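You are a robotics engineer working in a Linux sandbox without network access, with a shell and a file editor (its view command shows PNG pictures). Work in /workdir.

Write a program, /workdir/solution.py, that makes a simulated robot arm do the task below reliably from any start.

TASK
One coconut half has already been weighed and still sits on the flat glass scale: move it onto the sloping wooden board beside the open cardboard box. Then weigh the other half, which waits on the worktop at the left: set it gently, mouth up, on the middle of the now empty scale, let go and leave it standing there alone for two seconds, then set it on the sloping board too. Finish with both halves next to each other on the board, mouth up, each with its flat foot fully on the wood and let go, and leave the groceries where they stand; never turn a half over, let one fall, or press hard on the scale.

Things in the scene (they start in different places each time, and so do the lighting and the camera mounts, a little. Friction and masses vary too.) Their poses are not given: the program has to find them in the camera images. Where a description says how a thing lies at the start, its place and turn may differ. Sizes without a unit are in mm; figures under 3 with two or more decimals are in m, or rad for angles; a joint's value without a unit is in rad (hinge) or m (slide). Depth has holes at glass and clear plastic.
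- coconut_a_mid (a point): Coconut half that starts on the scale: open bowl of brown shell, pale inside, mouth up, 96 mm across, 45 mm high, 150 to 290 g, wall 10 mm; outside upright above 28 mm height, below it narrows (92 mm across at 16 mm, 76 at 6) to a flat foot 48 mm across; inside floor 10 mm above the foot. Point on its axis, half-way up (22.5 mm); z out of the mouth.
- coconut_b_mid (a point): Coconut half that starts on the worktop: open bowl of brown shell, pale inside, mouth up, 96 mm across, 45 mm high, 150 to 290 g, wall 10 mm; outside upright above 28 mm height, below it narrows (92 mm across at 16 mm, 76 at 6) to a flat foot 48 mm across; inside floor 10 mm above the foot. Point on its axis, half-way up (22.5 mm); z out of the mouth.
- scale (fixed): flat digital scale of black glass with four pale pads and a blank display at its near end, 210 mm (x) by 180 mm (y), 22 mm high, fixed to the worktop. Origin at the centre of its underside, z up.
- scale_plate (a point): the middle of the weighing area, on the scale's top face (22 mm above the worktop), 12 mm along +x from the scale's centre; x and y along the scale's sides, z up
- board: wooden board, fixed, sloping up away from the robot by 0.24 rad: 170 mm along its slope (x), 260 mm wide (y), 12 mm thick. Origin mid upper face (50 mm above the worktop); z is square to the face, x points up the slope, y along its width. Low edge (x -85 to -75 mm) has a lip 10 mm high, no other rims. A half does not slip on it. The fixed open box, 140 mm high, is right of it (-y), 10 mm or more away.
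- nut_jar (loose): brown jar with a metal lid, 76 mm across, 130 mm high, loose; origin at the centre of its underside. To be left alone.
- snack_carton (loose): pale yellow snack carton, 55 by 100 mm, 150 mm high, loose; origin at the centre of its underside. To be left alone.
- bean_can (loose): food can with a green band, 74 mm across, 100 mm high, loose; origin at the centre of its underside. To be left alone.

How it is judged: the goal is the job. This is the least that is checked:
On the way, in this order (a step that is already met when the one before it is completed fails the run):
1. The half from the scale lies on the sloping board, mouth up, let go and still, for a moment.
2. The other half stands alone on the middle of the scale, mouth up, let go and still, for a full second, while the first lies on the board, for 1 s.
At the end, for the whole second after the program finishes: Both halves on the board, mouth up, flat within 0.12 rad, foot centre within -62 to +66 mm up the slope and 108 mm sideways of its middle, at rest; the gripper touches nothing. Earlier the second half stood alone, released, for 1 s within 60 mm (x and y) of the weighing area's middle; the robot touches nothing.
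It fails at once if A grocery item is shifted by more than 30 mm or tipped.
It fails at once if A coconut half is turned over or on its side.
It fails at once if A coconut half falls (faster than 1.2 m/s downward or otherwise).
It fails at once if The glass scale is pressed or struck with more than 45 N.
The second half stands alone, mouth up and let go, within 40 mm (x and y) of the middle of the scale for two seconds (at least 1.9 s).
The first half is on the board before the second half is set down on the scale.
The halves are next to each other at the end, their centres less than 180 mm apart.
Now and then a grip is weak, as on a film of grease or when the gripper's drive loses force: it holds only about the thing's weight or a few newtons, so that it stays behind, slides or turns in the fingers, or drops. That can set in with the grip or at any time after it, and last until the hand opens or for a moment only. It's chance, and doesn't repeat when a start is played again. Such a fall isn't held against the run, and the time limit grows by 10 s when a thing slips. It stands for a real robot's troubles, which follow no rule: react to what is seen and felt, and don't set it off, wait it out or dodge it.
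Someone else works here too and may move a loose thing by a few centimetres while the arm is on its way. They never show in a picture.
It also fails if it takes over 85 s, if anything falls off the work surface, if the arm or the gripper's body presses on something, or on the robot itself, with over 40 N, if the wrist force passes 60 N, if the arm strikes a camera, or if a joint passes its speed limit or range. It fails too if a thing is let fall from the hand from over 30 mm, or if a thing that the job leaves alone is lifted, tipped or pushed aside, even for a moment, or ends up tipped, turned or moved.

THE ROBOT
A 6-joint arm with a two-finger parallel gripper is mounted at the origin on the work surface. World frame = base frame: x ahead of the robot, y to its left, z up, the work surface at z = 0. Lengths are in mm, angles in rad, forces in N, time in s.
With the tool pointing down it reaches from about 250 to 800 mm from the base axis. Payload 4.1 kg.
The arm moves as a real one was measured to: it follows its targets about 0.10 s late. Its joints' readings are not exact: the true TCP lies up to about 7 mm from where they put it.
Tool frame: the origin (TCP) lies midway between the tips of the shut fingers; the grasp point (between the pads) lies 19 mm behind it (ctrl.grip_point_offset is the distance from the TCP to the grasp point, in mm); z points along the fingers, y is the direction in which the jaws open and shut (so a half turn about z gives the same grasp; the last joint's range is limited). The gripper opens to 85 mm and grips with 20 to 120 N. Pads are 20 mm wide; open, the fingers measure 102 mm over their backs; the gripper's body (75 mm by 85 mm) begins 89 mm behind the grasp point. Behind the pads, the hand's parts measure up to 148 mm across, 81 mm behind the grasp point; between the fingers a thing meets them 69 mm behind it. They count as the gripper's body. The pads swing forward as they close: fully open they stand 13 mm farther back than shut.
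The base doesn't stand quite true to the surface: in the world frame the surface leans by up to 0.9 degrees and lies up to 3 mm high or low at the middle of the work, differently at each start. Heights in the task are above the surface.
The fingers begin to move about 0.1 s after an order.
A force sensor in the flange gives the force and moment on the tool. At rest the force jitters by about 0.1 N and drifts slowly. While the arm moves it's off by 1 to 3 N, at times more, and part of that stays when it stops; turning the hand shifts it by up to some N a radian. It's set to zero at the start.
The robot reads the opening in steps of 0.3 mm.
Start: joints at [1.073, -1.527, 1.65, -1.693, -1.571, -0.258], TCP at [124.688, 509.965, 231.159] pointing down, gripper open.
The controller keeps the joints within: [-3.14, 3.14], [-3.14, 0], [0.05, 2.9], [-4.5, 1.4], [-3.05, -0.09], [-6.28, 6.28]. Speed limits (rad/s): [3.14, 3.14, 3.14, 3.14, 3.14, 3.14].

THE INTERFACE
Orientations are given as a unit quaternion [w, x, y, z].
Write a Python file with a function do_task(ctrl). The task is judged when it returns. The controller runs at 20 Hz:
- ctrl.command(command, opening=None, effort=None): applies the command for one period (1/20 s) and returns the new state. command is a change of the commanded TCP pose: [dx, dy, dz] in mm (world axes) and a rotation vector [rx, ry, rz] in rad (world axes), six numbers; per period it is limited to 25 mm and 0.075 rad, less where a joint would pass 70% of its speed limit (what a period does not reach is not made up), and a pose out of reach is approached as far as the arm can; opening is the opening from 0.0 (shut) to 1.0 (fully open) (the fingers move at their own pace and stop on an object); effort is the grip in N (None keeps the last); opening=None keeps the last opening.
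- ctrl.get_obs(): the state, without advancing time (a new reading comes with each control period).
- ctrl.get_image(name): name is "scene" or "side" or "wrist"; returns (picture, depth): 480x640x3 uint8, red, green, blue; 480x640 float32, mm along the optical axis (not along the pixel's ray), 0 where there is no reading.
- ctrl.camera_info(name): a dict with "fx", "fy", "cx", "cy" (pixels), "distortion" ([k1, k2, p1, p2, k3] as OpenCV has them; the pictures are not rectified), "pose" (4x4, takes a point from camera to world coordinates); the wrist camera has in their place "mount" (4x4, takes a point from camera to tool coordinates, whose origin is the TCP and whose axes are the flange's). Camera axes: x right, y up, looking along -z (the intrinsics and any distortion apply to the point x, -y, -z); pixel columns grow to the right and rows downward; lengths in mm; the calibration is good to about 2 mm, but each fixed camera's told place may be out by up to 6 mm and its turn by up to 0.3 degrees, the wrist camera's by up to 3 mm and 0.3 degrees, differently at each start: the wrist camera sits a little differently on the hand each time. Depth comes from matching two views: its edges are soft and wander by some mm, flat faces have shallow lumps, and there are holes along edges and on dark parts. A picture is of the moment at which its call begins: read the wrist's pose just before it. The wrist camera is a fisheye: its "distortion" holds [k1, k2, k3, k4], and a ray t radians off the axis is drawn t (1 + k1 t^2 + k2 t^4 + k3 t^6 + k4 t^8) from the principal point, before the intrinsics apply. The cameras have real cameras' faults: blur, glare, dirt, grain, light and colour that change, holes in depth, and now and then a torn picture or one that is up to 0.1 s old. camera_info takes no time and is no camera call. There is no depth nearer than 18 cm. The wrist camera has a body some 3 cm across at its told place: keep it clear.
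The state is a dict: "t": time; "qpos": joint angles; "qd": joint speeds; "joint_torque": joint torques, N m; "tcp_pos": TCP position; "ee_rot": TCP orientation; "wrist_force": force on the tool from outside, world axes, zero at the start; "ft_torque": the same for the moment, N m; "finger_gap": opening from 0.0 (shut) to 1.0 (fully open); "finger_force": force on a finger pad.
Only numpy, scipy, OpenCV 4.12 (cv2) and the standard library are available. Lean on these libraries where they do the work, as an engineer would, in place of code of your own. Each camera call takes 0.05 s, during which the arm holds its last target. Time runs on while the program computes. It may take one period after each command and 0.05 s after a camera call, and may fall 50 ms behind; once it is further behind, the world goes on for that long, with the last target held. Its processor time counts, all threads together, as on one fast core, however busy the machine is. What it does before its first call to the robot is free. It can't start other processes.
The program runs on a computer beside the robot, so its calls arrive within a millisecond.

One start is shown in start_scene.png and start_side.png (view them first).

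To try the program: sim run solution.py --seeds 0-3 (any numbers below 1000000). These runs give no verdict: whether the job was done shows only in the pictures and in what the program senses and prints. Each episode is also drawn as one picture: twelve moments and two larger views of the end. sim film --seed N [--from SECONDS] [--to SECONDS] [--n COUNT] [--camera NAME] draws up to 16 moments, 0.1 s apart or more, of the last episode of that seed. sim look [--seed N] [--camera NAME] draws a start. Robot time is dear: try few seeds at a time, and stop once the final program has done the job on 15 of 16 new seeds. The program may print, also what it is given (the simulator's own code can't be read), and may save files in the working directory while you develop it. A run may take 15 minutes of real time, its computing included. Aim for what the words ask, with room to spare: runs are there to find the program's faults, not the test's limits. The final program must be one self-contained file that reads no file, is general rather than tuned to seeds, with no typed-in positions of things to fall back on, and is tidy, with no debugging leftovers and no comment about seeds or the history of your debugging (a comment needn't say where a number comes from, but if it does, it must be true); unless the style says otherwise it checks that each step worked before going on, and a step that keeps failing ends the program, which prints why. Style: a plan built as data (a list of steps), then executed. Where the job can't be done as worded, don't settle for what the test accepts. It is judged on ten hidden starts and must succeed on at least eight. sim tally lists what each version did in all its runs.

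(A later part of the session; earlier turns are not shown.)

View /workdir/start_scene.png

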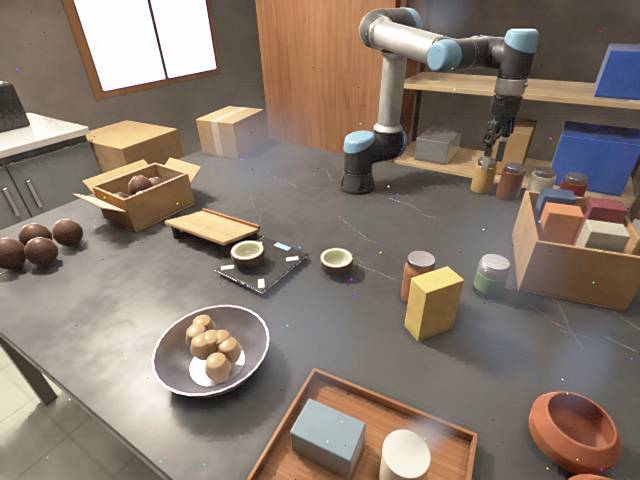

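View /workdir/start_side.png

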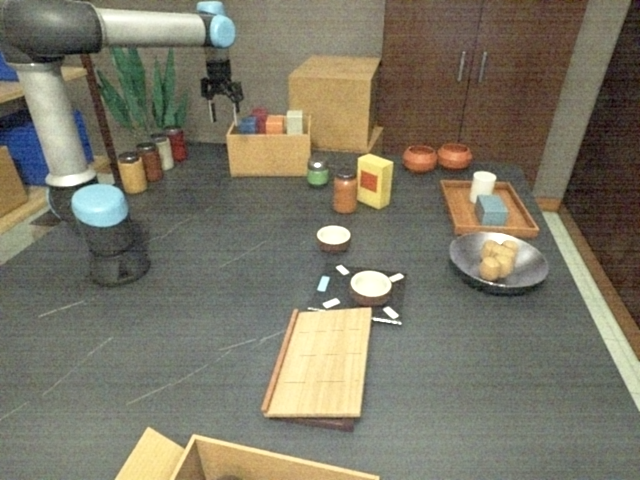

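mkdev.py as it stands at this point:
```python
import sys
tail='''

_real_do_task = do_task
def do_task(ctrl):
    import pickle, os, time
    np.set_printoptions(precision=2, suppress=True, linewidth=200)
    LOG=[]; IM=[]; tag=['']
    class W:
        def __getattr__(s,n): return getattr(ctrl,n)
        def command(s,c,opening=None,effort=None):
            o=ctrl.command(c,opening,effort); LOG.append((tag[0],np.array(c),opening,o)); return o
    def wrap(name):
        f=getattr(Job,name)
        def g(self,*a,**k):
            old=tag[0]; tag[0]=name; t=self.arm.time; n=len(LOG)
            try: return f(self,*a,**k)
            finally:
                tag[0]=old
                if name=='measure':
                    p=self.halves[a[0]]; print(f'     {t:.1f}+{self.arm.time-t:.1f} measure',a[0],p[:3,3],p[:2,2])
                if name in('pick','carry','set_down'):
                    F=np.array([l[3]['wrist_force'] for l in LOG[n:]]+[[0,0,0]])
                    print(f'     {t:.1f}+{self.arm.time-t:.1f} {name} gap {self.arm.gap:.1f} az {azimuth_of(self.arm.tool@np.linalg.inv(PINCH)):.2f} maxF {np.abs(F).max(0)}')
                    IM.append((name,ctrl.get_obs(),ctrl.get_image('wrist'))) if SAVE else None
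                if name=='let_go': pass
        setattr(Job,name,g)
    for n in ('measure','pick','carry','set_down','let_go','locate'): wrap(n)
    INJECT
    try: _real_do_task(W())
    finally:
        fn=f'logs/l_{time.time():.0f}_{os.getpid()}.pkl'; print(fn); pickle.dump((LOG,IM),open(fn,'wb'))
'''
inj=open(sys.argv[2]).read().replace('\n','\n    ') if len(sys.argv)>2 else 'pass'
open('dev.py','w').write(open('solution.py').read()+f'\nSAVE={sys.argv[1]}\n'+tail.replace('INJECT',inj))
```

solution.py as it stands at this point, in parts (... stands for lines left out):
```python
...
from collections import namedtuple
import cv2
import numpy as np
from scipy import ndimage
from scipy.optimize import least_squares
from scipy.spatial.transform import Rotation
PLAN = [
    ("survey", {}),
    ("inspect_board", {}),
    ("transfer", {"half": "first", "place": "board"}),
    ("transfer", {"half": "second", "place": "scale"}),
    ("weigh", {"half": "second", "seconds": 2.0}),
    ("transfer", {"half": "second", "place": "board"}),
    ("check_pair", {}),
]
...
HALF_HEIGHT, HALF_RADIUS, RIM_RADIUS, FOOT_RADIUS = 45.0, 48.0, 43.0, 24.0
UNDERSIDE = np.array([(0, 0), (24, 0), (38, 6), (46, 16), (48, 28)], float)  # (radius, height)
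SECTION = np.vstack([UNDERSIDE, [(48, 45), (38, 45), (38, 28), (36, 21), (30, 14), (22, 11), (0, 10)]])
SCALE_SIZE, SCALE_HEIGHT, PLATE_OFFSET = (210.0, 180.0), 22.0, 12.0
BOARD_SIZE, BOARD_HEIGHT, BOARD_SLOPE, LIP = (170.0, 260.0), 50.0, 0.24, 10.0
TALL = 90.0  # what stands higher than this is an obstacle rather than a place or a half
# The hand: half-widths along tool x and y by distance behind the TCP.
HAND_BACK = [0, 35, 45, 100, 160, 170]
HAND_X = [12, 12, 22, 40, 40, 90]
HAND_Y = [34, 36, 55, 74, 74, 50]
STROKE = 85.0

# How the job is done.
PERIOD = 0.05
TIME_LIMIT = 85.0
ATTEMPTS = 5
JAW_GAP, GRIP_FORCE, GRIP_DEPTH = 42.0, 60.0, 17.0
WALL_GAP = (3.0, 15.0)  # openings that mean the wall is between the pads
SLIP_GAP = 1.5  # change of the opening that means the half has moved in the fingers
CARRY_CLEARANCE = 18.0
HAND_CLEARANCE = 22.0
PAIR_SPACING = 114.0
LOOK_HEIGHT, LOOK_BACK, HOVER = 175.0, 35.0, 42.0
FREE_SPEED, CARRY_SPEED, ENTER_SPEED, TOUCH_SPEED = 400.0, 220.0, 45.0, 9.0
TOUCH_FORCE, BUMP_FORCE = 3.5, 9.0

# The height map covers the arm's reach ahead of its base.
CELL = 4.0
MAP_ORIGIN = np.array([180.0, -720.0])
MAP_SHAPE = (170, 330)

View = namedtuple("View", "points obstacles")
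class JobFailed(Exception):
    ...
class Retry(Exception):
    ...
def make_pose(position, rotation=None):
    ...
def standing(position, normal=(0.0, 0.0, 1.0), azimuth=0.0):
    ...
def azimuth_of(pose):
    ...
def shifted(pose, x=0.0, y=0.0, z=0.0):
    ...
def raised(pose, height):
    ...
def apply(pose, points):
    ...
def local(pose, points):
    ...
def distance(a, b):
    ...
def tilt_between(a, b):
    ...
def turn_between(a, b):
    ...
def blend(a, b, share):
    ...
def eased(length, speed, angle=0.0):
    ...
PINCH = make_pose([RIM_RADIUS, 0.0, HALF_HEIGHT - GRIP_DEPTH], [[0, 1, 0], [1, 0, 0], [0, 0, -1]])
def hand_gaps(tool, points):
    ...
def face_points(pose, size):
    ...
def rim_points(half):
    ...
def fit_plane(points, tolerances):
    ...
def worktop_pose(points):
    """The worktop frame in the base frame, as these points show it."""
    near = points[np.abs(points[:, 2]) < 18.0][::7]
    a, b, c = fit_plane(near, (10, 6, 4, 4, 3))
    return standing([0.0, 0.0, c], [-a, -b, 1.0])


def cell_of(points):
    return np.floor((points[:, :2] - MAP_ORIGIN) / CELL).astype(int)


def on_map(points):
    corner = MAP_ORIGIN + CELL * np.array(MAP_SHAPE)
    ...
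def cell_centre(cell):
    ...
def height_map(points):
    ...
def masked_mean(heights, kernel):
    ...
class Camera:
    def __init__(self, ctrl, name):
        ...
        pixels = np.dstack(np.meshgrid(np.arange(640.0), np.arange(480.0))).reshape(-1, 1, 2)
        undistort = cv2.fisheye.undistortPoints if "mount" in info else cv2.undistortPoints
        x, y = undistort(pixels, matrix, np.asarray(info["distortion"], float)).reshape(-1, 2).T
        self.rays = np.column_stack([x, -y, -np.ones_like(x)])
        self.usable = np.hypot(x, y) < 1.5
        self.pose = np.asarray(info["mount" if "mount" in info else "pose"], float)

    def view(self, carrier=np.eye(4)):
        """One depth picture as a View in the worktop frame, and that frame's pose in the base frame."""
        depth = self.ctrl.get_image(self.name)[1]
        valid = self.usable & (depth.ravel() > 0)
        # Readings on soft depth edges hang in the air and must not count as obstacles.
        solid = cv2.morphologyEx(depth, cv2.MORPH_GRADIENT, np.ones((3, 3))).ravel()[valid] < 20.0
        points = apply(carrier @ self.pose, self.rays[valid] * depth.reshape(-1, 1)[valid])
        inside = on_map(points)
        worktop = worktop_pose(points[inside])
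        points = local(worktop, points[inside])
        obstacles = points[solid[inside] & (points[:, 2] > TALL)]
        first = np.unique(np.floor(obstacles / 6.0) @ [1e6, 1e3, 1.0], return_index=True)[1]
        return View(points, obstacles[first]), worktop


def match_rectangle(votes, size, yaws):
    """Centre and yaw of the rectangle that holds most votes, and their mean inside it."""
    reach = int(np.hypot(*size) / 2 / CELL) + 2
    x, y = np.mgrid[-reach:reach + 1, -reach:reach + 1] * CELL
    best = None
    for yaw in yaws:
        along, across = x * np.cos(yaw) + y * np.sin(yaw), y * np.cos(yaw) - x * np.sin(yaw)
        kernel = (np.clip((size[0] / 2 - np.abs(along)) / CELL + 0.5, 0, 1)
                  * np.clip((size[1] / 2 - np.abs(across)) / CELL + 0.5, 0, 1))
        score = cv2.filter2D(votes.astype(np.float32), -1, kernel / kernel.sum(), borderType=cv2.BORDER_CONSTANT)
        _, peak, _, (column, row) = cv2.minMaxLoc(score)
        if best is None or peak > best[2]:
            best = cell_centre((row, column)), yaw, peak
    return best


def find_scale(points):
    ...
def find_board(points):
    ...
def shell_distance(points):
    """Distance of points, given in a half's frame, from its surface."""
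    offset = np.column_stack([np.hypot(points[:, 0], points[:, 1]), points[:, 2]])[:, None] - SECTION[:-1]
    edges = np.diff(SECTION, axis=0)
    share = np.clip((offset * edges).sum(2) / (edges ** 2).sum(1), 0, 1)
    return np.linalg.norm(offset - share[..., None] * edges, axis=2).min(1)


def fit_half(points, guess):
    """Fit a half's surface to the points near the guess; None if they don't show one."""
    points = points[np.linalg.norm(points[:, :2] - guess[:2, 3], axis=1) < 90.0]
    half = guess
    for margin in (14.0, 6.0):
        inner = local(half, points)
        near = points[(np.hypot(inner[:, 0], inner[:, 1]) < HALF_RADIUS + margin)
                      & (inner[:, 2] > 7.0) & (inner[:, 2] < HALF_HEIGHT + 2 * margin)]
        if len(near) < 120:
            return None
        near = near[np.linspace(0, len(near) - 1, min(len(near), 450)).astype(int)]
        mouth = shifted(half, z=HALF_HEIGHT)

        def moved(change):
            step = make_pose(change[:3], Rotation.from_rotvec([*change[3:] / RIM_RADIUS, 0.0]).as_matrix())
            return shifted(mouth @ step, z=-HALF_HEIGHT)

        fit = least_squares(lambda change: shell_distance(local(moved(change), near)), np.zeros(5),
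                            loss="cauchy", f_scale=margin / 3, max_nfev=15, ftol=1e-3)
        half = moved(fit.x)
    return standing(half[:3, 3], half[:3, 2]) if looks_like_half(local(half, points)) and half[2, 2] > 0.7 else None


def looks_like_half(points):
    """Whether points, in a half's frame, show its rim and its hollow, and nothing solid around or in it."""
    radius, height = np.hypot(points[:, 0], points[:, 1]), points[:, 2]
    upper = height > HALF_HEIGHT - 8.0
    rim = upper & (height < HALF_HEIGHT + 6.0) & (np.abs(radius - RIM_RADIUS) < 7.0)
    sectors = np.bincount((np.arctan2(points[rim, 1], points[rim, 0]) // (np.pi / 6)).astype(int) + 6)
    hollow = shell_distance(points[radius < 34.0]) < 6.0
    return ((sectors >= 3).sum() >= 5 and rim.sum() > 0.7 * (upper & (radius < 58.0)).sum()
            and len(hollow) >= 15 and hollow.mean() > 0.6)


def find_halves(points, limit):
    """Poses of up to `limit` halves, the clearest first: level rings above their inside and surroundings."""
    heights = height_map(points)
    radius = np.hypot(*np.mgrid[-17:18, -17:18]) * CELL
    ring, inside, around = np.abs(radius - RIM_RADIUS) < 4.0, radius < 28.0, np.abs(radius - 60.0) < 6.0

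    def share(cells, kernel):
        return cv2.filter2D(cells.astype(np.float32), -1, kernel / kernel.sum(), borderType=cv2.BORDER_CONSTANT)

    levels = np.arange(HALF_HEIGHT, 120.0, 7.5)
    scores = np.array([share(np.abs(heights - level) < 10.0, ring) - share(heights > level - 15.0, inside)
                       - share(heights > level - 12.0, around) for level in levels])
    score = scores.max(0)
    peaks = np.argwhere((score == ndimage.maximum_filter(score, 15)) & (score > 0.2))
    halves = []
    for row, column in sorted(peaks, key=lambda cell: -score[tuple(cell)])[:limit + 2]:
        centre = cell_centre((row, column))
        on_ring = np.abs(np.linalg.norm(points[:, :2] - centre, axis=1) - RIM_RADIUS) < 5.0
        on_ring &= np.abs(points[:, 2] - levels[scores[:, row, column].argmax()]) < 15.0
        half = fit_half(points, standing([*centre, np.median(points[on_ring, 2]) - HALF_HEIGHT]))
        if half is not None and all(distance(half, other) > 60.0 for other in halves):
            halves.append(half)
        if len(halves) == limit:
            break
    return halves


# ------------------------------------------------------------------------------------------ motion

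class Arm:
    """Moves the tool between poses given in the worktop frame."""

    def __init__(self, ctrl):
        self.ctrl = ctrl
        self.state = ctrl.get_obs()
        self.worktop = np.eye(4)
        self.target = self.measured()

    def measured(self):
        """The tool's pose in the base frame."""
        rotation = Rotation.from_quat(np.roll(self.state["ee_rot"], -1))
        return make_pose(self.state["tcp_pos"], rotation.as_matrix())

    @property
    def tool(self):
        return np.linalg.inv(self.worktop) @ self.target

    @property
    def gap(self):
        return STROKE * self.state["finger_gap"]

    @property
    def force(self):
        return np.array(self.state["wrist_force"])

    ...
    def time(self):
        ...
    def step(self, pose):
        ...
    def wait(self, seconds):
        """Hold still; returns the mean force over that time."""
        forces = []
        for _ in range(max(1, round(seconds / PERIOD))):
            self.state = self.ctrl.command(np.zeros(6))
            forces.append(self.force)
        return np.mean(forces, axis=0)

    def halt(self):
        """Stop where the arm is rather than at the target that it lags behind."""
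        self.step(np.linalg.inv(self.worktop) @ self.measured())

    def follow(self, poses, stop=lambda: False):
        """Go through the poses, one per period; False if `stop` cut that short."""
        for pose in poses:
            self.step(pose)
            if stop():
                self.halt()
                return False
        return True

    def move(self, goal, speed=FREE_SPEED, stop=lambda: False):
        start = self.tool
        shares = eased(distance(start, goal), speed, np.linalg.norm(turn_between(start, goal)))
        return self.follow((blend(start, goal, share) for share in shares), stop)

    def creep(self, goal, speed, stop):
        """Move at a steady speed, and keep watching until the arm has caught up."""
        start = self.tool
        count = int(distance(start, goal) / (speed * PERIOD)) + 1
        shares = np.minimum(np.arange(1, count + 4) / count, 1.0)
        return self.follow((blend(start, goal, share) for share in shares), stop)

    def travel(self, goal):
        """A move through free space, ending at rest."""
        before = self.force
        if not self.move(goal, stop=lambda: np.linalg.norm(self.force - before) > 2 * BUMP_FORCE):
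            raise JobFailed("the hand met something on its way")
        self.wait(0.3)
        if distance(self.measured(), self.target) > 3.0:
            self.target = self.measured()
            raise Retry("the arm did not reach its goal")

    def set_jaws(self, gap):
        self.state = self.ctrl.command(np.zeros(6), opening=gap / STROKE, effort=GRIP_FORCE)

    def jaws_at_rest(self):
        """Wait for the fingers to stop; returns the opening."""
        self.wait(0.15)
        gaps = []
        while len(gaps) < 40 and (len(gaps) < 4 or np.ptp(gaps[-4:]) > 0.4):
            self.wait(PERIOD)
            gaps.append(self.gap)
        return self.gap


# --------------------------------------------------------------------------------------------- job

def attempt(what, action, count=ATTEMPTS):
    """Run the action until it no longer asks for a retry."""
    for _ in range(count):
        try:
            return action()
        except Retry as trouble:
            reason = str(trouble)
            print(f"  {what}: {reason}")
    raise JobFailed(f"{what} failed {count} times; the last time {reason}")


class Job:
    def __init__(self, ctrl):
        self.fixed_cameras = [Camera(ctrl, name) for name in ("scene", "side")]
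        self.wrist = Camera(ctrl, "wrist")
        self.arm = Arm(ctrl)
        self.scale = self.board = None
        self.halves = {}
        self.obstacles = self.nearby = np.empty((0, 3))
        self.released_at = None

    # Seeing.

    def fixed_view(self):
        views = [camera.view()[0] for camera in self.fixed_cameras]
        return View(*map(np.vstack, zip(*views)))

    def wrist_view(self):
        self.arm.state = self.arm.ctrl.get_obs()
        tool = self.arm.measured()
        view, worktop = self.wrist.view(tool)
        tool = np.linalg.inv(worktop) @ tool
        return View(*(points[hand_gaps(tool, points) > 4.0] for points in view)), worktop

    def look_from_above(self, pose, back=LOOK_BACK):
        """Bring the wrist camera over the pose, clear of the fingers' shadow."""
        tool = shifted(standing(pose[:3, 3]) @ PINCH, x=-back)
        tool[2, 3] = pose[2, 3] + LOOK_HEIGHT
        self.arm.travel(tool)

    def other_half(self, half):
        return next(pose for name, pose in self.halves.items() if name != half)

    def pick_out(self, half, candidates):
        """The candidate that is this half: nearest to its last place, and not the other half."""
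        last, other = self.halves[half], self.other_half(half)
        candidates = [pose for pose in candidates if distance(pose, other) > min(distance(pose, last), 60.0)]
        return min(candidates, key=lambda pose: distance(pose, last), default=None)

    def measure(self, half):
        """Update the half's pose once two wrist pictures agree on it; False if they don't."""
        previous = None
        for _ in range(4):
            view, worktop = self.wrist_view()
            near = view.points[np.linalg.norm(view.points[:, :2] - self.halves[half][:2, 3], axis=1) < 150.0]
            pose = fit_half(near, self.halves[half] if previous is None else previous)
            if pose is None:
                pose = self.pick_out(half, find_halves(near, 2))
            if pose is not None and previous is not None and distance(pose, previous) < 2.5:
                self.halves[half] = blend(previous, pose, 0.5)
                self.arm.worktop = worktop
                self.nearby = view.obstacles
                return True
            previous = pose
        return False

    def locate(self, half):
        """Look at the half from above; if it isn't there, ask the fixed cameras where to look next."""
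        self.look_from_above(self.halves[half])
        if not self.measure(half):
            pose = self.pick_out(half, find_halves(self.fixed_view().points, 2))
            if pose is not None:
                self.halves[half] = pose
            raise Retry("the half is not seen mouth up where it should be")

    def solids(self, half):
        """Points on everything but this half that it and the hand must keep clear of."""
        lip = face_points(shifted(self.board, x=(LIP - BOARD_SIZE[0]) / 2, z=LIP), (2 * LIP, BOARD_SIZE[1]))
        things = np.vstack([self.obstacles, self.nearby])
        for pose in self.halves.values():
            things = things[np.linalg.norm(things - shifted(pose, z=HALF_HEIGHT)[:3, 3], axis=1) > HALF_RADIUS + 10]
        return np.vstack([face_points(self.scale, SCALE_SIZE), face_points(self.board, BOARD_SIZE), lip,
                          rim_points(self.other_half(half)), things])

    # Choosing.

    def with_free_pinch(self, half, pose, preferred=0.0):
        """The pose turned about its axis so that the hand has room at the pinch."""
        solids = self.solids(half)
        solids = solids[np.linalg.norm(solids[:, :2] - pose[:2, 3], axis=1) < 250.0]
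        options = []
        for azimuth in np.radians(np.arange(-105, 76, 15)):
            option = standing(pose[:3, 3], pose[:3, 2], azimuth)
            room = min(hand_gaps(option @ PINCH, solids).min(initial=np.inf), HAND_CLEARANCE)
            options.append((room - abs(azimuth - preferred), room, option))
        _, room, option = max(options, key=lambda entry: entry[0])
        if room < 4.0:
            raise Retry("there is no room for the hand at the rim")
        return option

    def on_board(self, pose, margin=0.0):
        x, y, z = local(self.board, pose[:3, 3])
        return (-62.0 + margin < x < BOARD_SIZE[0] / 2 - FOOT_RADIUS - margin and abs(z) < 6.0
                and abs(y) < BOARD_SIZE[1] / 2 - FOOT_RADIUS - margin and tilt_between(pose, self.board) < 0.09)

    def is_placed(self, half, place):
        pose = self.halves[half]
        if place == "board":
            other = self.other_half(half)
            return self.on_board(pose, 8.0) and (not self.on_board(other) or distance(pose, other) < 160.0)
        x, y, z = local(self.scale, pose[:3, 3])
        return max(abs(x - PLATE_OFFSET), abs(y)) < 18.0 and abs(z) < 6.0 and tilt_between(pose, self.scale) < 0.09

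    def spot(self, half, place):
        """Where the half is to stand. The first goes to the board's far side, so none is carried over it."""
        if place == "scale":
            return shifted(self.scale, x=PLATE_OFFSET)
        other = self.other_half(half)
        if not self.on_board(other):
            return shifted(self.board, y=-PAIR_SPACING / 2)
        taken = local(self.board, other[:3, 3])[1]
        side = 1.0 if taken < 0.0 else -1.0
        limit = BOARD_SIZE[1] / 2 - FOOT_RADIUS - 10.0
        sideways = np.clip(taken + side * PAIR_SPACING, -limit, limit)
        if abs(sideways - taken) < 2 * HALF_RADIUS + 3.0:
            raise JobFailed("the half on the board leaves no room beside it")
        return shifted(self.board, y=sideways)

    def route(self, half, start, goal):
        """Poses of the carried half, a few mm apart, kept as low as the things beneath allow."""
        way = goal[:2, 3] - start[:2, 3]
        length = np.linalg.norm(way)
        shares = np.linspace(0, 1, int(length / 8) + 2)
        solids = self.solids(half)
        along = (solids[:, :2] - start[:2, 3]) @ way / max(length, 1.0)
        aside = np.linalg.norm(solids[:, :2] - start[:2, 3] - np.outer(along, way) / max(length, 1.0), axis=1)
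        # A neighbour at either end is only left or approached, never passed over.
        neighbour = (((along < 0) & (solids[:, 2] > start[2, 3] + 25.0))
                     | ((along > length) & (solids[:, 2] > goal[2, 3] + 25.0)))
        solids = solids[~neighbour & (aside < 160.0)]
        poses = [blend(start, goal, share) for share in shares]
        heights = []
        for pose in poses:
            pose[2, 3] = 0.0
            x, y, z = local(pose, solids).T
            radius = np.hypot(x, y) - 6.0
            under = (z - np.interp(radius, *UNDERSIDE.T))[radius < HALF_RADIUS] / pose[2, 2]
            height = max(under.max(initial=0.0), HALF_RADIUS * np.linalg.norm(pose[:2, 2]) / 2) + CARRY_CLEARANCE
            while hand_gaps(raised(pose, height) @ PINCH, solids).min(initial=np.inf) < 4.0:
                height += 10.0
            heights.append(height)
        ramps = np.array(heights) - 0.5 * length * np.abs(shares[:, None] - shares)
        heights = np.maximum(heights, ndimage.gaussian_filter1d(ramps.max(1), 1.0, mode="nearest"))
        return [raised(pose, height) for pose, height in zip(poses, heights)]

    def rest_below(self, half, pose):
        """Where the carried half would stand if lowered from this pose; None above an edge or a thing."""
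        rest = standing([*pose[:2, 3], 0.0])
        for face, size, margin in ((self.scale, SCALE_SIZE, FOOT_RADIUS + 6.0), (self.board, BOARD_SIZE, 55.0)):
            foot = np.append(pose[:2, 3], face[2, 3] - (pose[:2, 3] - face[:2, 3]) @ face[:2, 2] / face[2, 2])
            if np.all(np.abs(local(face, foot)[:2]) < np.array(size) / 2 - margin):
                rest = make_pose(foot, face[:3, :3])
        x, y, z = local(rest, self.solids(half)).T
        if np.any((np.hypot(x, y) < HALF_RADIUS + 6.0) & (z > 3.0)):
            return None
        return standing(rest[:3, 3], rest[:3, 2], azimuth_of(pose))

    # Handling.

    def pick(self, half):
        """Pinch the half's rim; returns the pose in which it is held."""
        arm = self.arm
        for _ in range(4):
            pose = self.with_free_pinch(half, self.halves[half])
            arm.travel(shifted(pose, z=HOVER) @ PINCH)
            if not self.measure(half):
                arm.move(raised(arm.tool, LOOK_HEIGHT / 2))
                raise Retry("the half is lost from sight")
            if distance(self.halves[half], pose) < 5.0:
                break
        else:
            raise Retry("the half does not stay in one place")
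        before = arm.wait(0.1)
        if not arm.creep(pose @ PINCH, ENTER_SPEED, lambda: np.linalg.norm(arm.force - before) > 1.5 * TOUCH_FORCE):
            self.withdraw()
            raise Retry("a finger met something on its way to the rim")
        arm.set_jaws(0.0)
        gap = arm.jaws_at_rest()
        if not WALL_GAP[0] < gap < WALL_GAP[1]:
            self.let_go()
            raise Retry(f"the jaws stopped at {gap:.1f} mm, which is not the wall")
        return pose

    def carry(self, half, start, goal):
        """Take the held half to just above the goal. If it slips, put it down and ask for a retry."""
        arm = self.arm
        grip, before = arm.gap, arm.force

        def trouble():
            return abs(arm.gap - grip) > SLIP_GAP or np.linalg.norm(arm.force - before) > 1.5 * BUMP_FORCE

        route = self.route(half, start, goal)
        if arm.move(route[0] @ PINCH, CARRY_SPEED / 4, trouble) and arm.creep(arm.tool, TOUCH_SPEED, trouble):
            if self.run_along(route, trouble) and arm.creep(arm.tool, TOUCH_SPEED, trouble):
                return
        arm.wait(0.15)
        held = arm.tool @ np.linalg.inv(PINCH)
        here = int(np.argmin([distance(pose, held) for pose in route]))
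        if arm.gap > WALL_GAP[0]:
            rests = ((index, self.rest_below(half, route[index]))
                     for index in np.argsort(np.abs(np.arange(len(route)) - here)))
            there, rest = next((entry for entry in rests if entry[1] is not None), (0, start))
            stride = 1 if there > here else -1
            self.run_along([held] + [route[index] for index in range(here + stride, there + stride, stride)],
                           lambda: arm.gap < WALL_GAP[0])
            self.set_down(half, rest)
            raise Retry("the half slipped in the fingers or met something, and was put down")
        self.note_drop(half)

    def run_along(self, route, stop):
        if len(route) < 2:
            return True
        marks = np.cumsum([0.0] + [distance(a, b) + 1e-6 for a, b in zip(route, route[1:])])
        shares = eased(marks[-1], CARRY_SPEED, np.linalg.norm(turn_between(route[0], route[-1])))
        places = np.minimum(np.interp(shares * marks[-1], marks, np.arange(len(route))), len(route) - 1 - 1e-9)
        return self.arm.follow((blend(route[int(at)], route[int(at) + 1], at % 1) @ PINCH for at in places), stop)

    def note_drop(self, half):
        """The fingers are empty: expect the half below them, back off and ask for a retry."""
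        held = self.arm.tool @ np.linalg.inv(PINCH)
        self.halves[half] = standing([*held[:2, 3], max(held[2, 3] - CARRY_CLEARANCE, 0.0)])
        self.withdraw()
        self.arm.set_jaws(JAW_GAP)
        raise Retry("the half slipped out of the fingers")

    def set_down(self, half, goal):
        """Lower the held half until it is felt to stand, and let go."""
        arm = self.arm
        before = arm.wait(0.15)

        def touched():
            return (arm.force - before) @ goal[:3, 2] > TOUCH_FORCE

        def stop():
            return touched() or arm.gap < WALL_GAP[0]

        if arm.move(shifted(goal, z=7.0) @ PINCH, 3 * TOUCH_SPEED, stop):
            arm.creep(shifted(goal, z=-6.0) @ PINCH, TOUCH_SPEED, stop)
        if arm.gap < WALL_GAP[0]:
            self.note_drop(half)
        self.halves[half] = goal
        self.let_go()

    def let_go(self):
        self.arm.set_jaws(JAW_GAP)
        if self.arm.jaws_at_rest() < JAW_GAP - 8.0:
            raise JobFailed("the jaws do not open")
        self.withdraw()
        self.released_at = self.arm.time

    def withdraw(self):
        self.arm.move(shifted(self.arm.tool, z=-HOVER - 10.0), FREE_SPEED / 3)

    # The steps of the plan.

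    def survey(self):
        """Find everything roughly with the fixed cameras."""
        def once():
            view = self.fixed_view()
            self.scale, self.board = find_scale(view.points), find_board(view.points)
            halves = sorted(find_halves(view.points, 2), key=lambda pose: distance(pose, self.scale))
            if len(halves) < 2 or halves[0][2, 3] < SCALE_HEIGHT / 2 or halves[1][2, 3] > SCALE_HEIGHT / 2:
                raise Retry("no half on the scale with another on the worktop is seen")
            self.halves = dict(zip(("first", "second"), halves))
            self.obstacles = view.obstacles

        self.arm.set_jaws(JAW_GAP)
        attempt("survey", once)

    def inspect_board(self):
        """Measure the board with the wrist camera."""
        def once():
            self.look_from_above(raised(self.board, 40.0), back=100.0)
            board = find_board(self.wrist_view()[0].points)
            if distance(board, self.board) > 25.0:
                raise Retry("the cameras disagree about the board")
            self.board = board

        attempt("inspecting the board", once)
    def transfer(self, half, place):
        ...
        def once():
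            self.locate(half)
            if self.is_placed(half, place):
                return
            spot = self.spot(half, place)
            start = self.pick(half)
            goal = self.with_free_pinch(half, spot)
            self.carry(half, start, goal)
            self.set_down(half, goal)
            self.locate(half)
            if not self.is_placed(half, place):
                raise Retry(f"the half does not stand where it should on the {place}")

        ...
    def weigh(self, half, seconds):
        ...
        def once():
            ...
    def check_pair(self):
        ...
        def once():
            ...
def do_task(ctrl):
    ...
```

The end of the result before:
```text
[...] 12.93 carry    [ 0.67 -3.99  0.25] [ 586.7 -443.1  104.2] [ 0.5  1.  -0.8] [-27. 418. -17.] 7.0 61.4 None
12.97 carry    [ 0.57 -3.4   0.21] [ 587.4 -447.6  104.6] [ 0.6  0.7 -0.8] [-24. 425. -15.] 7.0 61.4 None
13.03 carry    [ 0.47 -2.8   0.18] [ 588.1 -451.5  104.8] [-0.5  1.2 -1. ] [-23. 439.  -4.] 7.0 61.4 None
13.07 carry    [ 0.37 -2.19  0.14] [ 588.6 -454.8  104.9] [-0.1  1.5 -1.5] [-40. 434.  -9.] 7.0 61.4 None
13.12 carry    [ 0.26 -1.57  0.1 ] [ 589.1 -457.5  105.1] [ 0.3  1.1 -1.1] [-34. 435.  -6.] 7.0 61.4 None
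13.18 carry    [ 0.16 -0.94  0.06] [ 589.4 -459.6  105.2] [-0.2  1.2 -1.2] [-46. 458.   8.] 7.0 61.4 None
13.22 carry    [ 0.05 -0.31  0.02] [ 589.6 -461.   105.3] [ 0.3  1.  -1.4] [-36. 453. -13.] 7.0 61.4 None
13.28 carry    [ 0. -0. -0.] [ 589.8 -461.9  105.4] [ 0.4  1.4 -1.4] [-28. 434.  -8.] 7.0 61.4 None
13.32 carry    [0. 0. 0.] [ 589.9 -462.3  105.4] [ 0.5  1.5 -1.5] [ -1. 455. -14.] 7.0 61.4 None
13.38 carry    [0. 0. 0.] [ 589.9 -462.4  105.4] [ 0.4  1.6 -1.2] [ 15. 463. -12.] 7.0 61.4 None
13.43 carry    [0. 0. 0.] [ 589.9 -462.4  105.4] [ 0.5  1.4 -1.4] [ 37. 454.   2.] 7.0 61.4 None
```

```bash
cd /workdir; python3 - <<'E'
s=open('solution.py').read()
def rep(a,b,n=1):
    global s
    assert s.count(a)==n,(a,s.count(a))
    s=s.replace(a,b)
def between(a,b,new):
    global s
    i=s.index(a); j=s.index(b,i); s=s[:i]+new+s[j:]
rep("TIME_LIMIT = 85.0\n","")
between("JAW_GAP, GRIP_FORCE","CARRY_CLEARANCE =",'''JAW_GAP, GRIP_FORCE, GRIP_DEPTH = 42.0, 45.0, 18.0
WALL_GAP = (2.5, 15.0)  # readings that mean the wall is between the pads, which give under load
SLIP_GAP, SLIP_FORCE = 0.8, 4.0  # changes of opening and pad force that call for a look at the held half
SAFE_SLIDE, SAFE_DROOP = 6.0, 0.15  # a half that has moved further in the fingers is gripped anew
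''')
between("def fit_half(points, guess):","def looks_like_half",'''def fit_shell(points, guess, softness):
    """The half's pose that best explains the points, and their distances from its surface."""
    points = points[np.linspace(0, len(points) - 1, min(len(points), 450)).astype(int)]
    mouth = shifted(guess, z=HALF_HEIGHT)

    def moved(change):
        step = make_pose(change[:3], Rotation.from_rotvec([*change[3:] / RIM_RADIUS, 0.0]).as_matrix())
        return shifted(mouth @ step, z=-HALF_HEIGHT)

    fit = least_squares(lambda change: shell_distance(local(moved(change), points)), np.zeros(5),
                        loss="cauchy", f_scale=softness, max_nfev=20, ftol=1e-3)
    return moved(fit.x), fit.fun


def within(points, half, radius, low, high):
    """The points in an upright cylinder about a half's axis."""
    x, y, z = local(half, points).T
    return points[(np.hypot(x, y) < radius) & (z > low) & (z < high)]


def fit_half(points, guess):
    """The pose of a standing half near the guess; None if the points don't show one."""
    points = points[np.linalg.norm(points[:, :2] - guess[:2, 3], axis=1) < 90.0]
    half = guess
    for margin in (14.0, 6.0):
        near = within(points, half, HALF_RADIUS + margin, 7.0, HALF_HEIGHT + 2 * margin)
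        if len(near) < 120:
            return None
        half = fit_shell(near, half, margin / 3)[0]
    if half[2, 2] < 0.7 or not looks_like_half(local(half, points)):
        return None
    return standing(half[:3, 3], half[:3, 2])


def fit_held_half(points, guess):
    """The pose of a held half, whose rim is too near to be seen; None if the points don't show its hollow."""
    half = guess
    for low, softness in ((-8.0, 5.0), (3.0, 2.0)):
        near = within(points, half, HALF_RADIUS + 3.0, low, HALF_HEIGHT + 5.0)
        if len(near) < 500:
            return None
        half, misfit = fit_shell(near, half, softness)
    wall = within(near, half, HALF_RADIUS, 15.0, HALF_HEIGHT)
    return half if np.mean(misfit < 2.5) > 0.8 and len(wall) > 100 else None


''')
between("    def view(self, carrier","def match_rectangle",'''    def cloud(self, carrier=np.eye(4)):
        """One depth picture as points, and which of them are not on a soft edge, where they hang in the air."""
        depth = self.ctrl.get_image(self.name)[1]
        valid = self.usable & (depth.ravel() > 0)
        solid = cv2.morphologyEx(depth, cv2.MORPH_GRADIENT, np.ones((3, 3))).ravel()[valid] < 20.0
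        return apply(carrier @ self.pose, self.rays[valid] * depth.reshape(-1, 1)[valid]), solid

    def view(self, carrier=np.eye(4)):
        """One depth picture as a View in the worktop frame, and that frame's pose in the base frame."""
        points, solid = self.cloud(carrier)
        inside = on_map(points)
        worktop = worktop_pose(points[inside])
        points = local(worktop, points[inside])
        return View(points, thinned(points[solid[inside] & (points[:, 2] > TALL)])), worktop


''')
rep('''def cell_of(points):''','''def thinned(points, spacing=6.0):
    return points[np.unique(np.floor(points / spacing) @ [1e6, 1e3, 1.0], return_index=True)[1]]


def cell_of(points):''')
between("    def halt(self):","    def set_jaws",'''    def halt(self):
        """Stop where the arm is rather than at the target that it lags behind."""
        self.step(np.linalg.inv(self.worktop) @ self.measured())

    def follow(self, poses, stop):
        """Go through the poses, one per period, and let the arm catch up; False if `stop` cut that short."""
        for pose in poses + poses[-1:] * LAG_PERIODS:
            self.step(pose)
            if stop():
                return False
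        return True

    def move(self, goal, speed, stop=lambda: False):
        return self.move_through([goal], speed, stop)

    def move_through(self, poses, speed, stop):
        """One smooth move along the line through the poses."""
        poses = [self.tool, *poses]
        steps = [(distance(a, b), np.linalg.norm(turn_between(a, b))) for a, b in zip(poses, poses[1:])]
        marks = np.cumsum([0.0] + [max(length, 100.0 * angle, 1e-6) for length, angle in steps])
        places = np.interp(eased(marks[-1], speed, sum(angle for _, angle in steps)) * marks[-1],
                           marks, np.arange(len(poses)))
        legs = np.minimum(places.astype(int), len(poses) - 2)
        return self.follow([blend(poses[leg], poses[leg + 1], at - leg) for leg, at in zip(legs, places)], stop)

    def creep(self, goal, speed, stop):
        """Move straight at a steady speed; where `stop` cuts that short, halt on the spot."""
        start = self.tool
        count = int(distance(start, goal) / (speed * PERIOD)) + 1
        arrived = self.follow([blend(start, goal, (index + 1) / count) for index in range(count)], stop)
        if not arrived:
            self.halt()
        return arrived

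    def travel(self, goal):
        """A move with the empty hand, ending at rest. A large turn is made at the higher end."""
        before, start = self.force, self.tool
        rise = goal[2, 3] - start[2, 3]
        via = [raised(start, rise) if rise > 0 else raised(goal, -rise)] if abs(turn_between(start, goal)[2]) > 0.2 else []
        for pose in [*via, goal]:
            if not self.move(pose, FREE_SPEED, lambda: np.linalg.norm(self.force - before) > BUMP_FORCE):
                self.halt()
                raise JobFailed("the hand met something on its way")
        self.wait(0.15)
        if distance(self.measured(), self.target) > 3.0:
            self.target = self.measured()
            raise Retry("the arm did not reach its goal")

''')
rep("PERIOD = 0.05\n","PERIOD, LAG_PERIODS = 0.05, 3\n")
rep("TOUCH_FORCE, BUMP_FORCE = 3.5, 9.0","TOUCH_FORCE, BUMP_FORCE = 3.5, 15.0")
rep('''    @property
    def force(self):''','''    @property
    def pad_force(self):
        return self.state["finger_force"]

    @property
    def empty(self):
        return self.gap < WALL_GAP[0]

    @property
    def force(self):''')
rep('''        self.scale = self.board = None
        self.halves = {}
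        self.obstacles = self.nearby = np.empty((0, 3))
''','''        self.scale = self.board = None
        self.fixed_to_wrist = np.eye(4)  # corrects what the fixed cameras see on the board
        self.halves = {}
        self.obstacles = np.empty((0, 3))
        self.hold = PINCH  # the tool in the frame of the held half
''')
rep('''                self.nearby = view.obstacles
''','''                self.add_obstacles(view.obstacles)
''')
rep('''    def locate(self, half):''','''    def add_obstacles(self, points):
        for pose in self.halves.values():
            points = points[np.linalg.norm(points - shifted(pose, z=HALF_HEIGHT)[:3, 3], axis=1) > HALF_RADIUS + 12.0]
        self.obstacles = thinned(np.vstack([self.obstacles, points]))

    def refresh_neighbour(self, half):
        """See with the fixed cameras whether the other half has been moved on the board."""
        name = self.other_name(half)
        if self.on_board(self.halves[name]):
            points = apply(self.fixed_to_wrist, self.fixed_view().points)
            pose = self.pick_out(name, find_halves(within(points, self.board, 170.0, -80.0, 80.0), 2))
            if pose is not None and 10.0 < distance(pose, self.halves[name]) < 100.0:
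                x, y, _ = local(self.board, pose[:3, 3])
                self.halves[name] = shifted(self.board, x, y)

    def hold_is_safe(self):
        """Measure how the half hangs in the fingers; False if it has gone or is about to."""
        for _ in range(3):
            if self.arm.empty:
                return False
            points = self.wrist.cloud()[0]
            points = points[np.abs(points[:, :2]).max(1) < 120.0]
            beside_fingers = (np.abs(points[:, 0]) > 15.0) | (np.abs(points[:, 1]) > 22.0) | (points[:, 2] > 4.0)
            pose = fit_held_half(points[beside_fingers], np.linalg.inv(self.hold))
            if pose is not None:
                self.hold = np.linalg.inv(pose)
                break
            self.arm.wait(PERIOD)
        return (self.hold[2, 3] - PINCH[2, 3] < SAFE_SLIDE and tilt_between(self.hold, PINCH) < SAFE_DROOP
                and self.arm.pad_force > GRIP_FORCE / 2)

    def locate(self, half):''')
rep('''    def other_half(self, half):
        return next(pose for name, pose in self.halves.items() if name != half)
''','''    def other_name(self, half):
        return next(name for name in self.halves if name != half)

    def other_half(self, half):
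        return self.halves[self.other_name(half)]
''')
between("        things = np.vstack([self.obstacles, self.nearby])","        return np.vstack([face_points(self.scale","")
rep("rim_points(self.other_half(half)), things])","rim_points(self.other_half(half)), self.obstacles])")
between("    def pick(self, half):","    # The steps of the plan.",'''    def pick(self, half):
        """Pinch the half's rim; returns the pose in which it stands."""
        arm = self.arm
        pose = self.with_free_pinch(half, self.halves[half])
        for _ in range(4):
            arm.travel(shifted(pose, z=HOVER) @ PINCH)
            if not self.measure(half):
                self.withdraw()
                raise Retry("the half is lost from sight")
            planned, pose = pose, self.with_free_pinch(half, self.halves[half], azimuth_of(pose))
            if distance(pose, planned) < 5.0 and np.linalg.norm(turn_between(pose, planned)) < 0.1:
                break
        else:
            raise Retry("the half does not stay in one place")
        before = arm.wait(0.1)
        if not arm.creep(pose @ PINCH, ENTER_SPEED, lambda: np.linalg.norm(arm.force - before) > 1.5 * TOUCH_FORCE):
            self.withdraw()
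            raise Retry("a finger met something on its way to the rim")
        arm.set_jaws(0.0)
        gap = arm.jaws_at_rest()
        if not WALL_GAP[0] < gap < WALL_GAP[1]:
            self.let_go()
            raise Retry(f"the jaws stopped at {gap:.1f} mm, which is not the wall")
        self.hold = PINCH
        return pose

    def carry(self, half, start, goal):
        """Take the held half to just above the goal. If it slips far, put it down and ask for a retry."""
        arm = self.arm
        route = self.route(half, start, goal)
        arm.move(route[0] @ PINCH, CARRY_SPEED / 4, lambda: arm.empty)
        here, arrived = 0, False
        for _ in range(4):
            if not self.hold_is_safe():
                break
            if arrived:
                return
            gap, pad_force, force = arm.gap, arm.pad_force, arm.force

            def bumped():
                return np.linalg.norm(arm.force - force) > BUMP_FORCE

            def disturbed():
                return abs(arm.gap - gap) > SLIP_GAP or abs(arm.pad_force - pad_force) > SLIP_FORCE or bumped()

            arrived = arm.move_through([pose @ self.hold for pose in route[here:]], CARRY_SPEED, disturbed)
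            here = int(np.argmin([distance(pose @ self.hold, arm.tool) for pose in route]))
            if bumped():
                arm.halt()
                route = route[:max(here - 2, 1)]
                break
            if not arrived:
                arm.wait(0.2)
        self.put_down_nearby(half, route, min(here, len(route) - 1), start)
        raise Retry("the half slipped in the fingers or met something, and was put down")

    def put_down_nearby(self, half, route, here, start):
        """Set the half down at the nearest place along its route where it can stand."""
        self.expect_held(half)
        rests = ((index, self.rest_below(half, route[index]))
                 for index in np.argsort(np.abs(np.arange(len(route)) - here)))
        there, rest = next((entry for entry in rests if entry[1] is not None), (0, start))
        if there != here:
            stride = 1 if there > here else -1
            poses = [route[index] @ self.hold for index in range(here + stride, there + stride, stride)]
            self.arm.move_through(poses, CARRY_SPEED, lambda: self.arm.empty)
        self.set_down(half, rest)

    def expect_held(self, half):
        """If the fingers are empty, expect the half below them, back off and ask for a retry."""
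        if self.arm.empty:
            held = self.arm.tool @ np.linalg.inv(PINCH)
            self.halves[half] = standing([*held[:2, 3], max(held[2, 3] - CARRY_CLEARANCE, 0.0)])
            self.withdraw()
            self.arm.set_jaws(JAW_GAP)
            raise Retry("the half slipped out of the fingers")

    def set_down(self, half, goal):
        """Lower the held half, foot flat, until it is felt to stand, and let go."""
        arm = self.arm
        self.expect_held(half)
        before = arm.force

        def stop():
            return (arm.force - before) @ goal[:3, 2] > TOUCH_FORCE or arm.empty

        above = shifted(goal, z=6.0) @ self.hold
        if not arm.move(above, 4 * TOUCH_SPEED, stop):
            arm.halt()
        self.expect_held(half)
        # Turning the hand shifts the force reading, so only a force well above that is a touch already.
        resting = arm.wait(0.1)
        if (resting - before) @ goal[:3, 2] < TOUCH_FORCE:
            before = resting
            arm.creep(shifted(goal, z=-6.0) @ self.hold, TOUCH_SPEED, stop)
            self.expect_held(half)
        self.halves[half] = goal
        self.let_go()

    def let_go(self):
        self.arm.set_jaws(JAW_GAP)
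        if self.arm.jaws_at_rest() < JAW_GAP - 8.0:
            raise JobFailed("the jaws do not open")
        self.withdraw()

    def withdraw(self):
        self.arm.move(shifted(self.arm.tool, z=-HOVER - 10.0), FREE_SPEED / 2)
        self.released_at = self.arm.time

''')
rep("            self.obstacles = view.obstacles\n","            self.add_obstacles(view.obstacles)\n")
rep('''            self.board = board

''','''            self.fixed_to_wrist = make_pose(board[:3, 3] - self.board[:3, 3])
            self.board = board

''')
rep('''            spot = self.spot(half, place)
            start = self.pick(half)
            goal = self.with_free_pinch(half, spot)
            self.carry(half, start, goal)
''','''            if place == "board":
                self.refresh_neighbour(half)
            goal = self.with_free_pinch(half, self.spot(half, place))
            self.carry(half, self.pick(half), goal)
''')
open('solution.py','w').write(s)
m=open('mkdev.py').read()
m=m.replace("                if name=='let_go': pass\n","""                if name=='hold_is_safe':
                    h=PINCH@np.linalg.inv(self.hold); print(f'     {t:.1f}+{self.arm.time-t:.2f} hold',h[:3,3],h[:2,2],f'slide {self.hold[2,3]-PINCH[2,3]:.1f} gap {self.arm.gap:.1f} pad {self.arm.pad_force:.0f}')
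                if name=='let_go':
                    F=np.array([l[3]['finger_force'] for l in LOG[n+5:]]); print('     letgo at', (np.linalg.inv(self.arm.worktop)@make_pose(LOG[n][3]['tcp_pos'])@make_pose([0,0,0],self.arm.tool[:3,:3])@np.linalg.inv(self.hold))[:3,3],'goals',[p[:3,3] for p in self.halves.values()],'padF after',F.max().round(1))
""").replace("'let_go','locate')","'let_go','locate','hold_is_safe')")
open('mkdev.py','w').write(m)
E
python3 mkdev.py 0; sim run dev.py --seeds 0-2
```

```text
seed 0: ran (53.06 s, 0.46 s of it while the program computed)
  peaks (forces smoothed over 0.04 s; joint_speed as a share of its limit): {'wrist_N': 10.42, 'joint_speed': 0.42}
  printed:
      0.1 s: survey
      0.5 s: inspect_board
      5.4 s: transfer first board
         7.5+0.1 measure first [583.3   49.63  22.37] [0. 0.]
         8.6+0.1 measure first [584.43  49.85  22.32] [-0.    0.01]
         7.6+2.8 pick gap 7.6 az 0.00 maxF [ 7.18  1.5  10.  ]
         11.1+0.30 hold [0. 0. 0.] [0. 0.] slide 0.0 gap 8.5 pad 15
         letgo at [584.6   49.7   25.74] goals [array([584.43,  49.85,  22.  ]), array([548.99, 265.91,   0.49])] padF after 0.0
         11.4+2.8 set_down gap 42.0 az 0.00 maxF [3.33 0.89 3.09]
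         10.4+3.8 carry gap 42.0 az 0.00 maxF [4.45 0.89 5.09]
      first half to the board: the half slipped in the fingers or met something, and was put down
         15.0+0.1 measure first [587.45  47.74  22.34] [-0. -0.]
         16.1+0.1 measure first [588.14  47.99  22.34] [ 0. -0.]
         15.1+2.8 pick gap 7.3 az 0.00 maxF [ 7.29  0.96 11.51]
         18.6+0.05 hold [ 5.57 -0.94 -2.7 ] [-0.05  0.  ] slide 0.9 gap 7.3 pad 42
         19.8+0.30 hold [ 5.57 -0.94 -2.7 ] [-0.05  0.  ] slide 0.9 gap 6.1 pad 47
         22.9+0.30 hold [ 5.57 -0.94 -2.7 ] [-0.05  0.  ] slide 0.9 gap 6.1 pad 47
         17.9+5.3 carry gap 6.1 az 0.00 maxF [5.05 1.71 6.4 ]
         letgo at [ 492.1  -382.97   53.75] goals [array([ 492.94, -382.77,   49.4 ]), array([548.99, 265.91,   0.49])] padF after 0.3
         23.2+2.2 set_down gap 42.0 az 0.00 maxF [2.38 1.16 3.76]
         26.3+0.1 measure first [ 476.95 -383.54   45.86] [-0.23  0.02]
     26.5 s: transfer second scale
         29.4+0.1 measure second [554.49 268.75   0.44] [0. 0.]
         30.4+0.1 measure second [555.62 268.37   0.39] [-0.    0.01]
         29.5+2.8 pick gap 7.9 az 0.00 maxF [3.72 1.22 7.28]
         32.9+0.05 hold [ 5.11 -2.65 -2.1 ] [-0.04 -0.  ] slide 0.6 gap 7.9 pad 43
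         34.6+0.05 hold [ 5.24 -2.55 -2.  ] [-0.04 -0.  ] slide 0.4 gap 7.9 pad 43
         32.2+2.4 carry gap 7.9 az -0.00 maxF [3.4  2.01 5.78]
         letgo at [537.85  75.    21.52] goals [array([ 476.95, -383.54,   45.86]), array([537.66,  75.15,  22.  ])] padF after 0.0
         34.7+2.8 set_down gap 42.0 az -0.00 maxF [2.63 0.99 4.81]
         38.3+0.1 measure second [536.59  75.18  22.38] [0. 0.]
     38.4 s: weigh second 2.0
         39.6+0.1 measure second [536.69  75.44  22.4 ] [ 0. -0.]
     39.7 s: transfer second board
         40.1+0.1 measure second [536.76  75.29  22.46] [-0. -0.]
         41.4+0.1 measure second [537.57  75.39  22.38] [-0.  0.]
         40.4+2.8 pick gap 7.3 az 0.00 maxF [ 6.83  4.3  13.26]
         43.9+0.05 hold [ 5.22 -2.19 -2.32] [-0.04 -0.02] slide 0.7 gap 7.0 pad 44
         46.7+0.05 hold [ 5.05 -2.61 -2.33] [-0.04 -0.01] slide 0.9 gap 7.0 pad 44
         43.2+3.6 carry gap 7.0 az 0.00 maxF [6.39 2.51 8.54]
         letgo at [ 503.28 -271.66   48.64] goals [array([ 476.95, -383.54,   45.86]), array([ 502.87, -271.39,   49.4 ])] padF after 0.0
         46.8+2.9 set_down gap 42.0 az 0.00 maxF [4.23 2.2  7.51]
         50.5+0.1 measure second [ 487.04 -270.14   45.79] [-0.24  0.02]
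     50.6 s: check_pair
         51.6+0.1 measure first [ 477.06 -383.62   45.92] [-0.24  0.02]
         51.7+0.1 measure second [ 486.65 -270.38   45.74] [-0.24  0.02]
      first half: -16 mm up the slope, -59 mm sideways, tilted 0.00 rad
      second half: -17 mm up the slope, +54 mm sideways, tilted 0.00 rad
     51.8 s: done
    logs/l_1799214257_15673.pkl
seed 1: ran (45.68 s, 0.42 s of it while the program computed)
  peaks (forces smoothed over 0.04 s; joint_speed as a share of its limit): {'wrist_N': 8.04, 'joint_speed': 0.5}
  printed:
      0.1 s: survey
      0.5 s: inspect_board
      5.7 s: transfer first board
         7.5+0.1 measure first [ 485.28 -108.78   22.41] [ 0. -0.]
         8.6+0.1 measure first [ 485.75 -108.35   22.42] [0. 0.]
         7.6+2.8 pick gap 9.0 az -0.00 maxF [2.69 3.46 7.45]
         11.1+0.05 hold [ 2.55 -1.1  -1.95] [-0.04 -0.01] slide 0.2 gap 9.0 pad 41
         13.9+0.05 hold [ 2.43 -1.18 -2.02] [-0.04 -0.  ] slide 0.3 gap 9.0 pad 41
         10.4+3.6 carry gap 9.0 az 0.00 maxF [2.   2.99 6.15]
         letgo at [ 554.74 -458.84   47.84] goals [array([ 553.91, -459.  ,   49.31]), array([577.84, 299.78,  -0.19])] padF after 0.0
         14.0+2.9 set_down gap 42.0 az 0.00 maxF [2.12 3.32 6.48]
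         17.7+0.1 measure first [ 552.94 -459.32   49.45] [-0.24  0.  ]
     17.8 s: transfer second scale
         21.1+0.1 measure second [574.64 304.37   0.45] [-0. -0.]
         22.2+0.1 measure second [574.46 304.88   0.39] [-0.  0.]
         21.2+2.8 pick gap 7.0 az 0.00 maxF [ 1.78  2.87 10.81]
         24.7+0.05 hold [ 4.05 -1.61 -1.58] [-0.08 -0.01] slide -1.5 gap 7.9 pad 32
         27.7+0.05 hold [ 4.04 -1.77 -1.57] [-0.08 -0.  ] slide -1.4 gap 7.9 pad 33
         24.0+3.8 carry gap 7.9 az -0.00 maxF [2.84 2.62 6.66]
         letgo at [522.13 -75.04  20.69] goals [array([ 552.94, -459.32,   49.45]), array([521.66, -75.15,  22.  ])] padF after 0.0
         27.8+2.8 set_down gap 42.0 az 0.00 maxF [2.25 1.84 3.8 ]
         31.5+0.1 measure second [521.03 -75.46  22.44] [0. 0.]
     31.6 s: weigh second 2.0
         32.8+0.1 measure second [521.13 -75.45  22.46] [-0.  0.]
     32.9 s: transfer second board
         33.3+0.1 measure second [521.11 -75.43  22.52] [0. 0.]
         34.5+0.1 measure second [521.28 -74.88  22.46] [-0.  0.]
         33.6+2.8 pick gap 7.3 az 0.00 maxF [2.02 2.89 9.41]
         37.0+0.05 hold [ 2.68 -0.91 -2.57] [-0.04  0.  ] slide 0.8 gap 7.0 pad 43
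         39.3+0.05 hold [ 2.72 -0.57 -2.41] [-0.05 -0.  ] slide 0.4 gap 7.0 pad 43
         36.3+3.0 carry gap 7.0 az 0.00 maxF [2.14 2.96 7.46]
         letgo at [ 554.77 -345.13   48.05] goals [array([ 552.94, -459.32,   49.45]), array([ 554.09, -345.33,   49.31])] padF after 0.0
         39.3+2.9 set_down gap 42.0 az -0.00 maxF [1.66 2.75 6.4 ]
         43.1+0.1 measure second [ 553.02 -346.16   49.27] [-0.24 -0.  ]
     43.2 s: check_pair
         44.2+0.1 measure first [ 552.61 -459.61   49.48] [-0.24  0.  ]
         44.3+0.1 measure second [ 552.52 -346.52   49.28] [-0.24  0.  ]
      first half: -1 mm up the slope, -58 mm sideways, tilted 0.00 rad
      second half: -2 mm up the slope, +55 mm sideways, tilted 0.00 rad
     44.4 s: done
    logs/l_1799214243_15675.pkl
seed 2: ran (45.28 s, 0.43 s of it while the program computed)
  peaks (forces smoothed over 0.04 s; joint_speed as a share of its limit): {'wrist_N': 11.1, 'joint_speed': 0.46}; upsets: ['coconut_b was moved 19 mm at 21.1 s']
  printed:
      0.1 s: survey
      0.5 s: inspect_board
      5.5 s: transfer first board
         7.7+0.1 measure first [555.89 114.42  22.51] [-0.  0.]
         8.7+0.1 measure first [555.54 114.5   22.42] [-0.  0.]
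         7.8+2.8 pick gap 9.3 az 0.00 maxF [6.73 1.73 9.93]
         11.2+0.05 hold [ 5.07 -2.34 -2.19] [-0.04 -0.  ] slide 0.5 gap 9.0 pad 43
         14.9+0.05 hold [ 4.92 -2.33 -2.21] [-0.04 -0.01] slide 0.6 gap 9.0 pad 43
         10.5+4.4 carry gap 9.0 az -0.00 maxF [5.12 1.72 8.44]
         letgo at [ 600.48 -355.27   49.77] goals [array([ 600.63, -354.94,   49.35]), array([498.78, 330.96,  -1.1 ])] padF after 0.0
         14.9+2.7 set_down gap 42.0 az -0.00 maxF [1.83 1.73 6.43]
         18.6+0.1 measure first [ 600.02 -355.07   49.68] [-0.24 -0.01]
     18.6 s: transfer second scale
         21.7+0.1 measure second [508.66 321.8    0.45] [-0.    0.01]
         22.7+0.1 measure second [508.37 322.46   0.42] [ 0. -0.]
         21.8+2.7 pick gap 8.2 az 0.00 maxF [1.84 1.01 7.6 ]
         25.2+0.05 hold [ 5.72 -2.01 -2.77] [-0.05  0.01] slide 0.7 gap 7.9 pad 40
         27.2+0.05 hold [ 5.67 -2.09 -2.86] [-0.05  0.01] slide 0.9 gap 7.9 pad 40
         24.5+2.8 carry gap 7.9 az 0.00 maxF [1.38 1.23 6.09]
         letgo at [529.53  74.91  21.77] goals [array([ 600.02, -355.07,   49.68]), array([529.66,  75.15,  22.  ])] padF after 0.0
         27.3+2.8 set_down gap 42.0 az 0.00 maxF [0.95 0.72 4.02]
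         30.9+0.1 measure second [529.69  74.54  22.5 ] [0. 0.]
     31.1 s: weigh second 2.0
         32.2+0.1 measure second [529.91  74.93  22.53] [-0. -0.]
     32.4 s: transfer second board
         32.8+0.1 measure second [529.8   74.58  22.45] [-0.  0.]
         34.0+0.1 measure second [529.58  75.2   22.39] [-0.  0.]
         33.0+2.8 pick gap 8.5 az 0.00 maxF [ 6.38  0.87 11.63]
         36.5+0.05 hold [ 5.14 -1.78 -2.62] [-0.05 -0.  ] slide 0.9 gap 8.5 pad 42
         39.1+0.05 hold [ 5.11 -1.82 -2.68] [-0.04  0.  ] slide 1.0 gap 8.5 pad 42
         35.8+3.4 carry gap 8.5 az -0.00 maxF [4.58 1.83 9.2 ]
         letgo at [ 595.11 -241.41   49.44] goals [array([ 600.02, -355.07,   49.68]), array([ 595.37, -241.16,   49.35])] padF after 0.0
         39.1+2.7 set_down gap 42.0 az -0.00 maxF [1.77 1.16 3.98]
         42.7+0.1 measure second [ 594.53 -241.44   49.65] [-0.24 -0.02]
     42.8 s: check_pair
         43.8+0.1 measure first [ 600.06 -355.17   49.71] [-0.24 -0.01]
         43.9+0.1 measure second [ 594.92 -242.04   49.71] [-0.24 -0.01]
      first half: -0 mm up the slope, -57 mm sideways, tilted 0.00 rad
      second half: -0 mm up the slope, +56 mm sideways, tilted 0.00 rad
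     44.0 s: done
    logs/l_1799214240_15674.pkl
seed 0 drawn, picture: /workdir/pics/film_9_0.png
seed 1 drawn, picture: /workdir/pics/film_9_1.png
seed 2 drawn, picture: /workdir/pics/film_9_2.png
3 run
```

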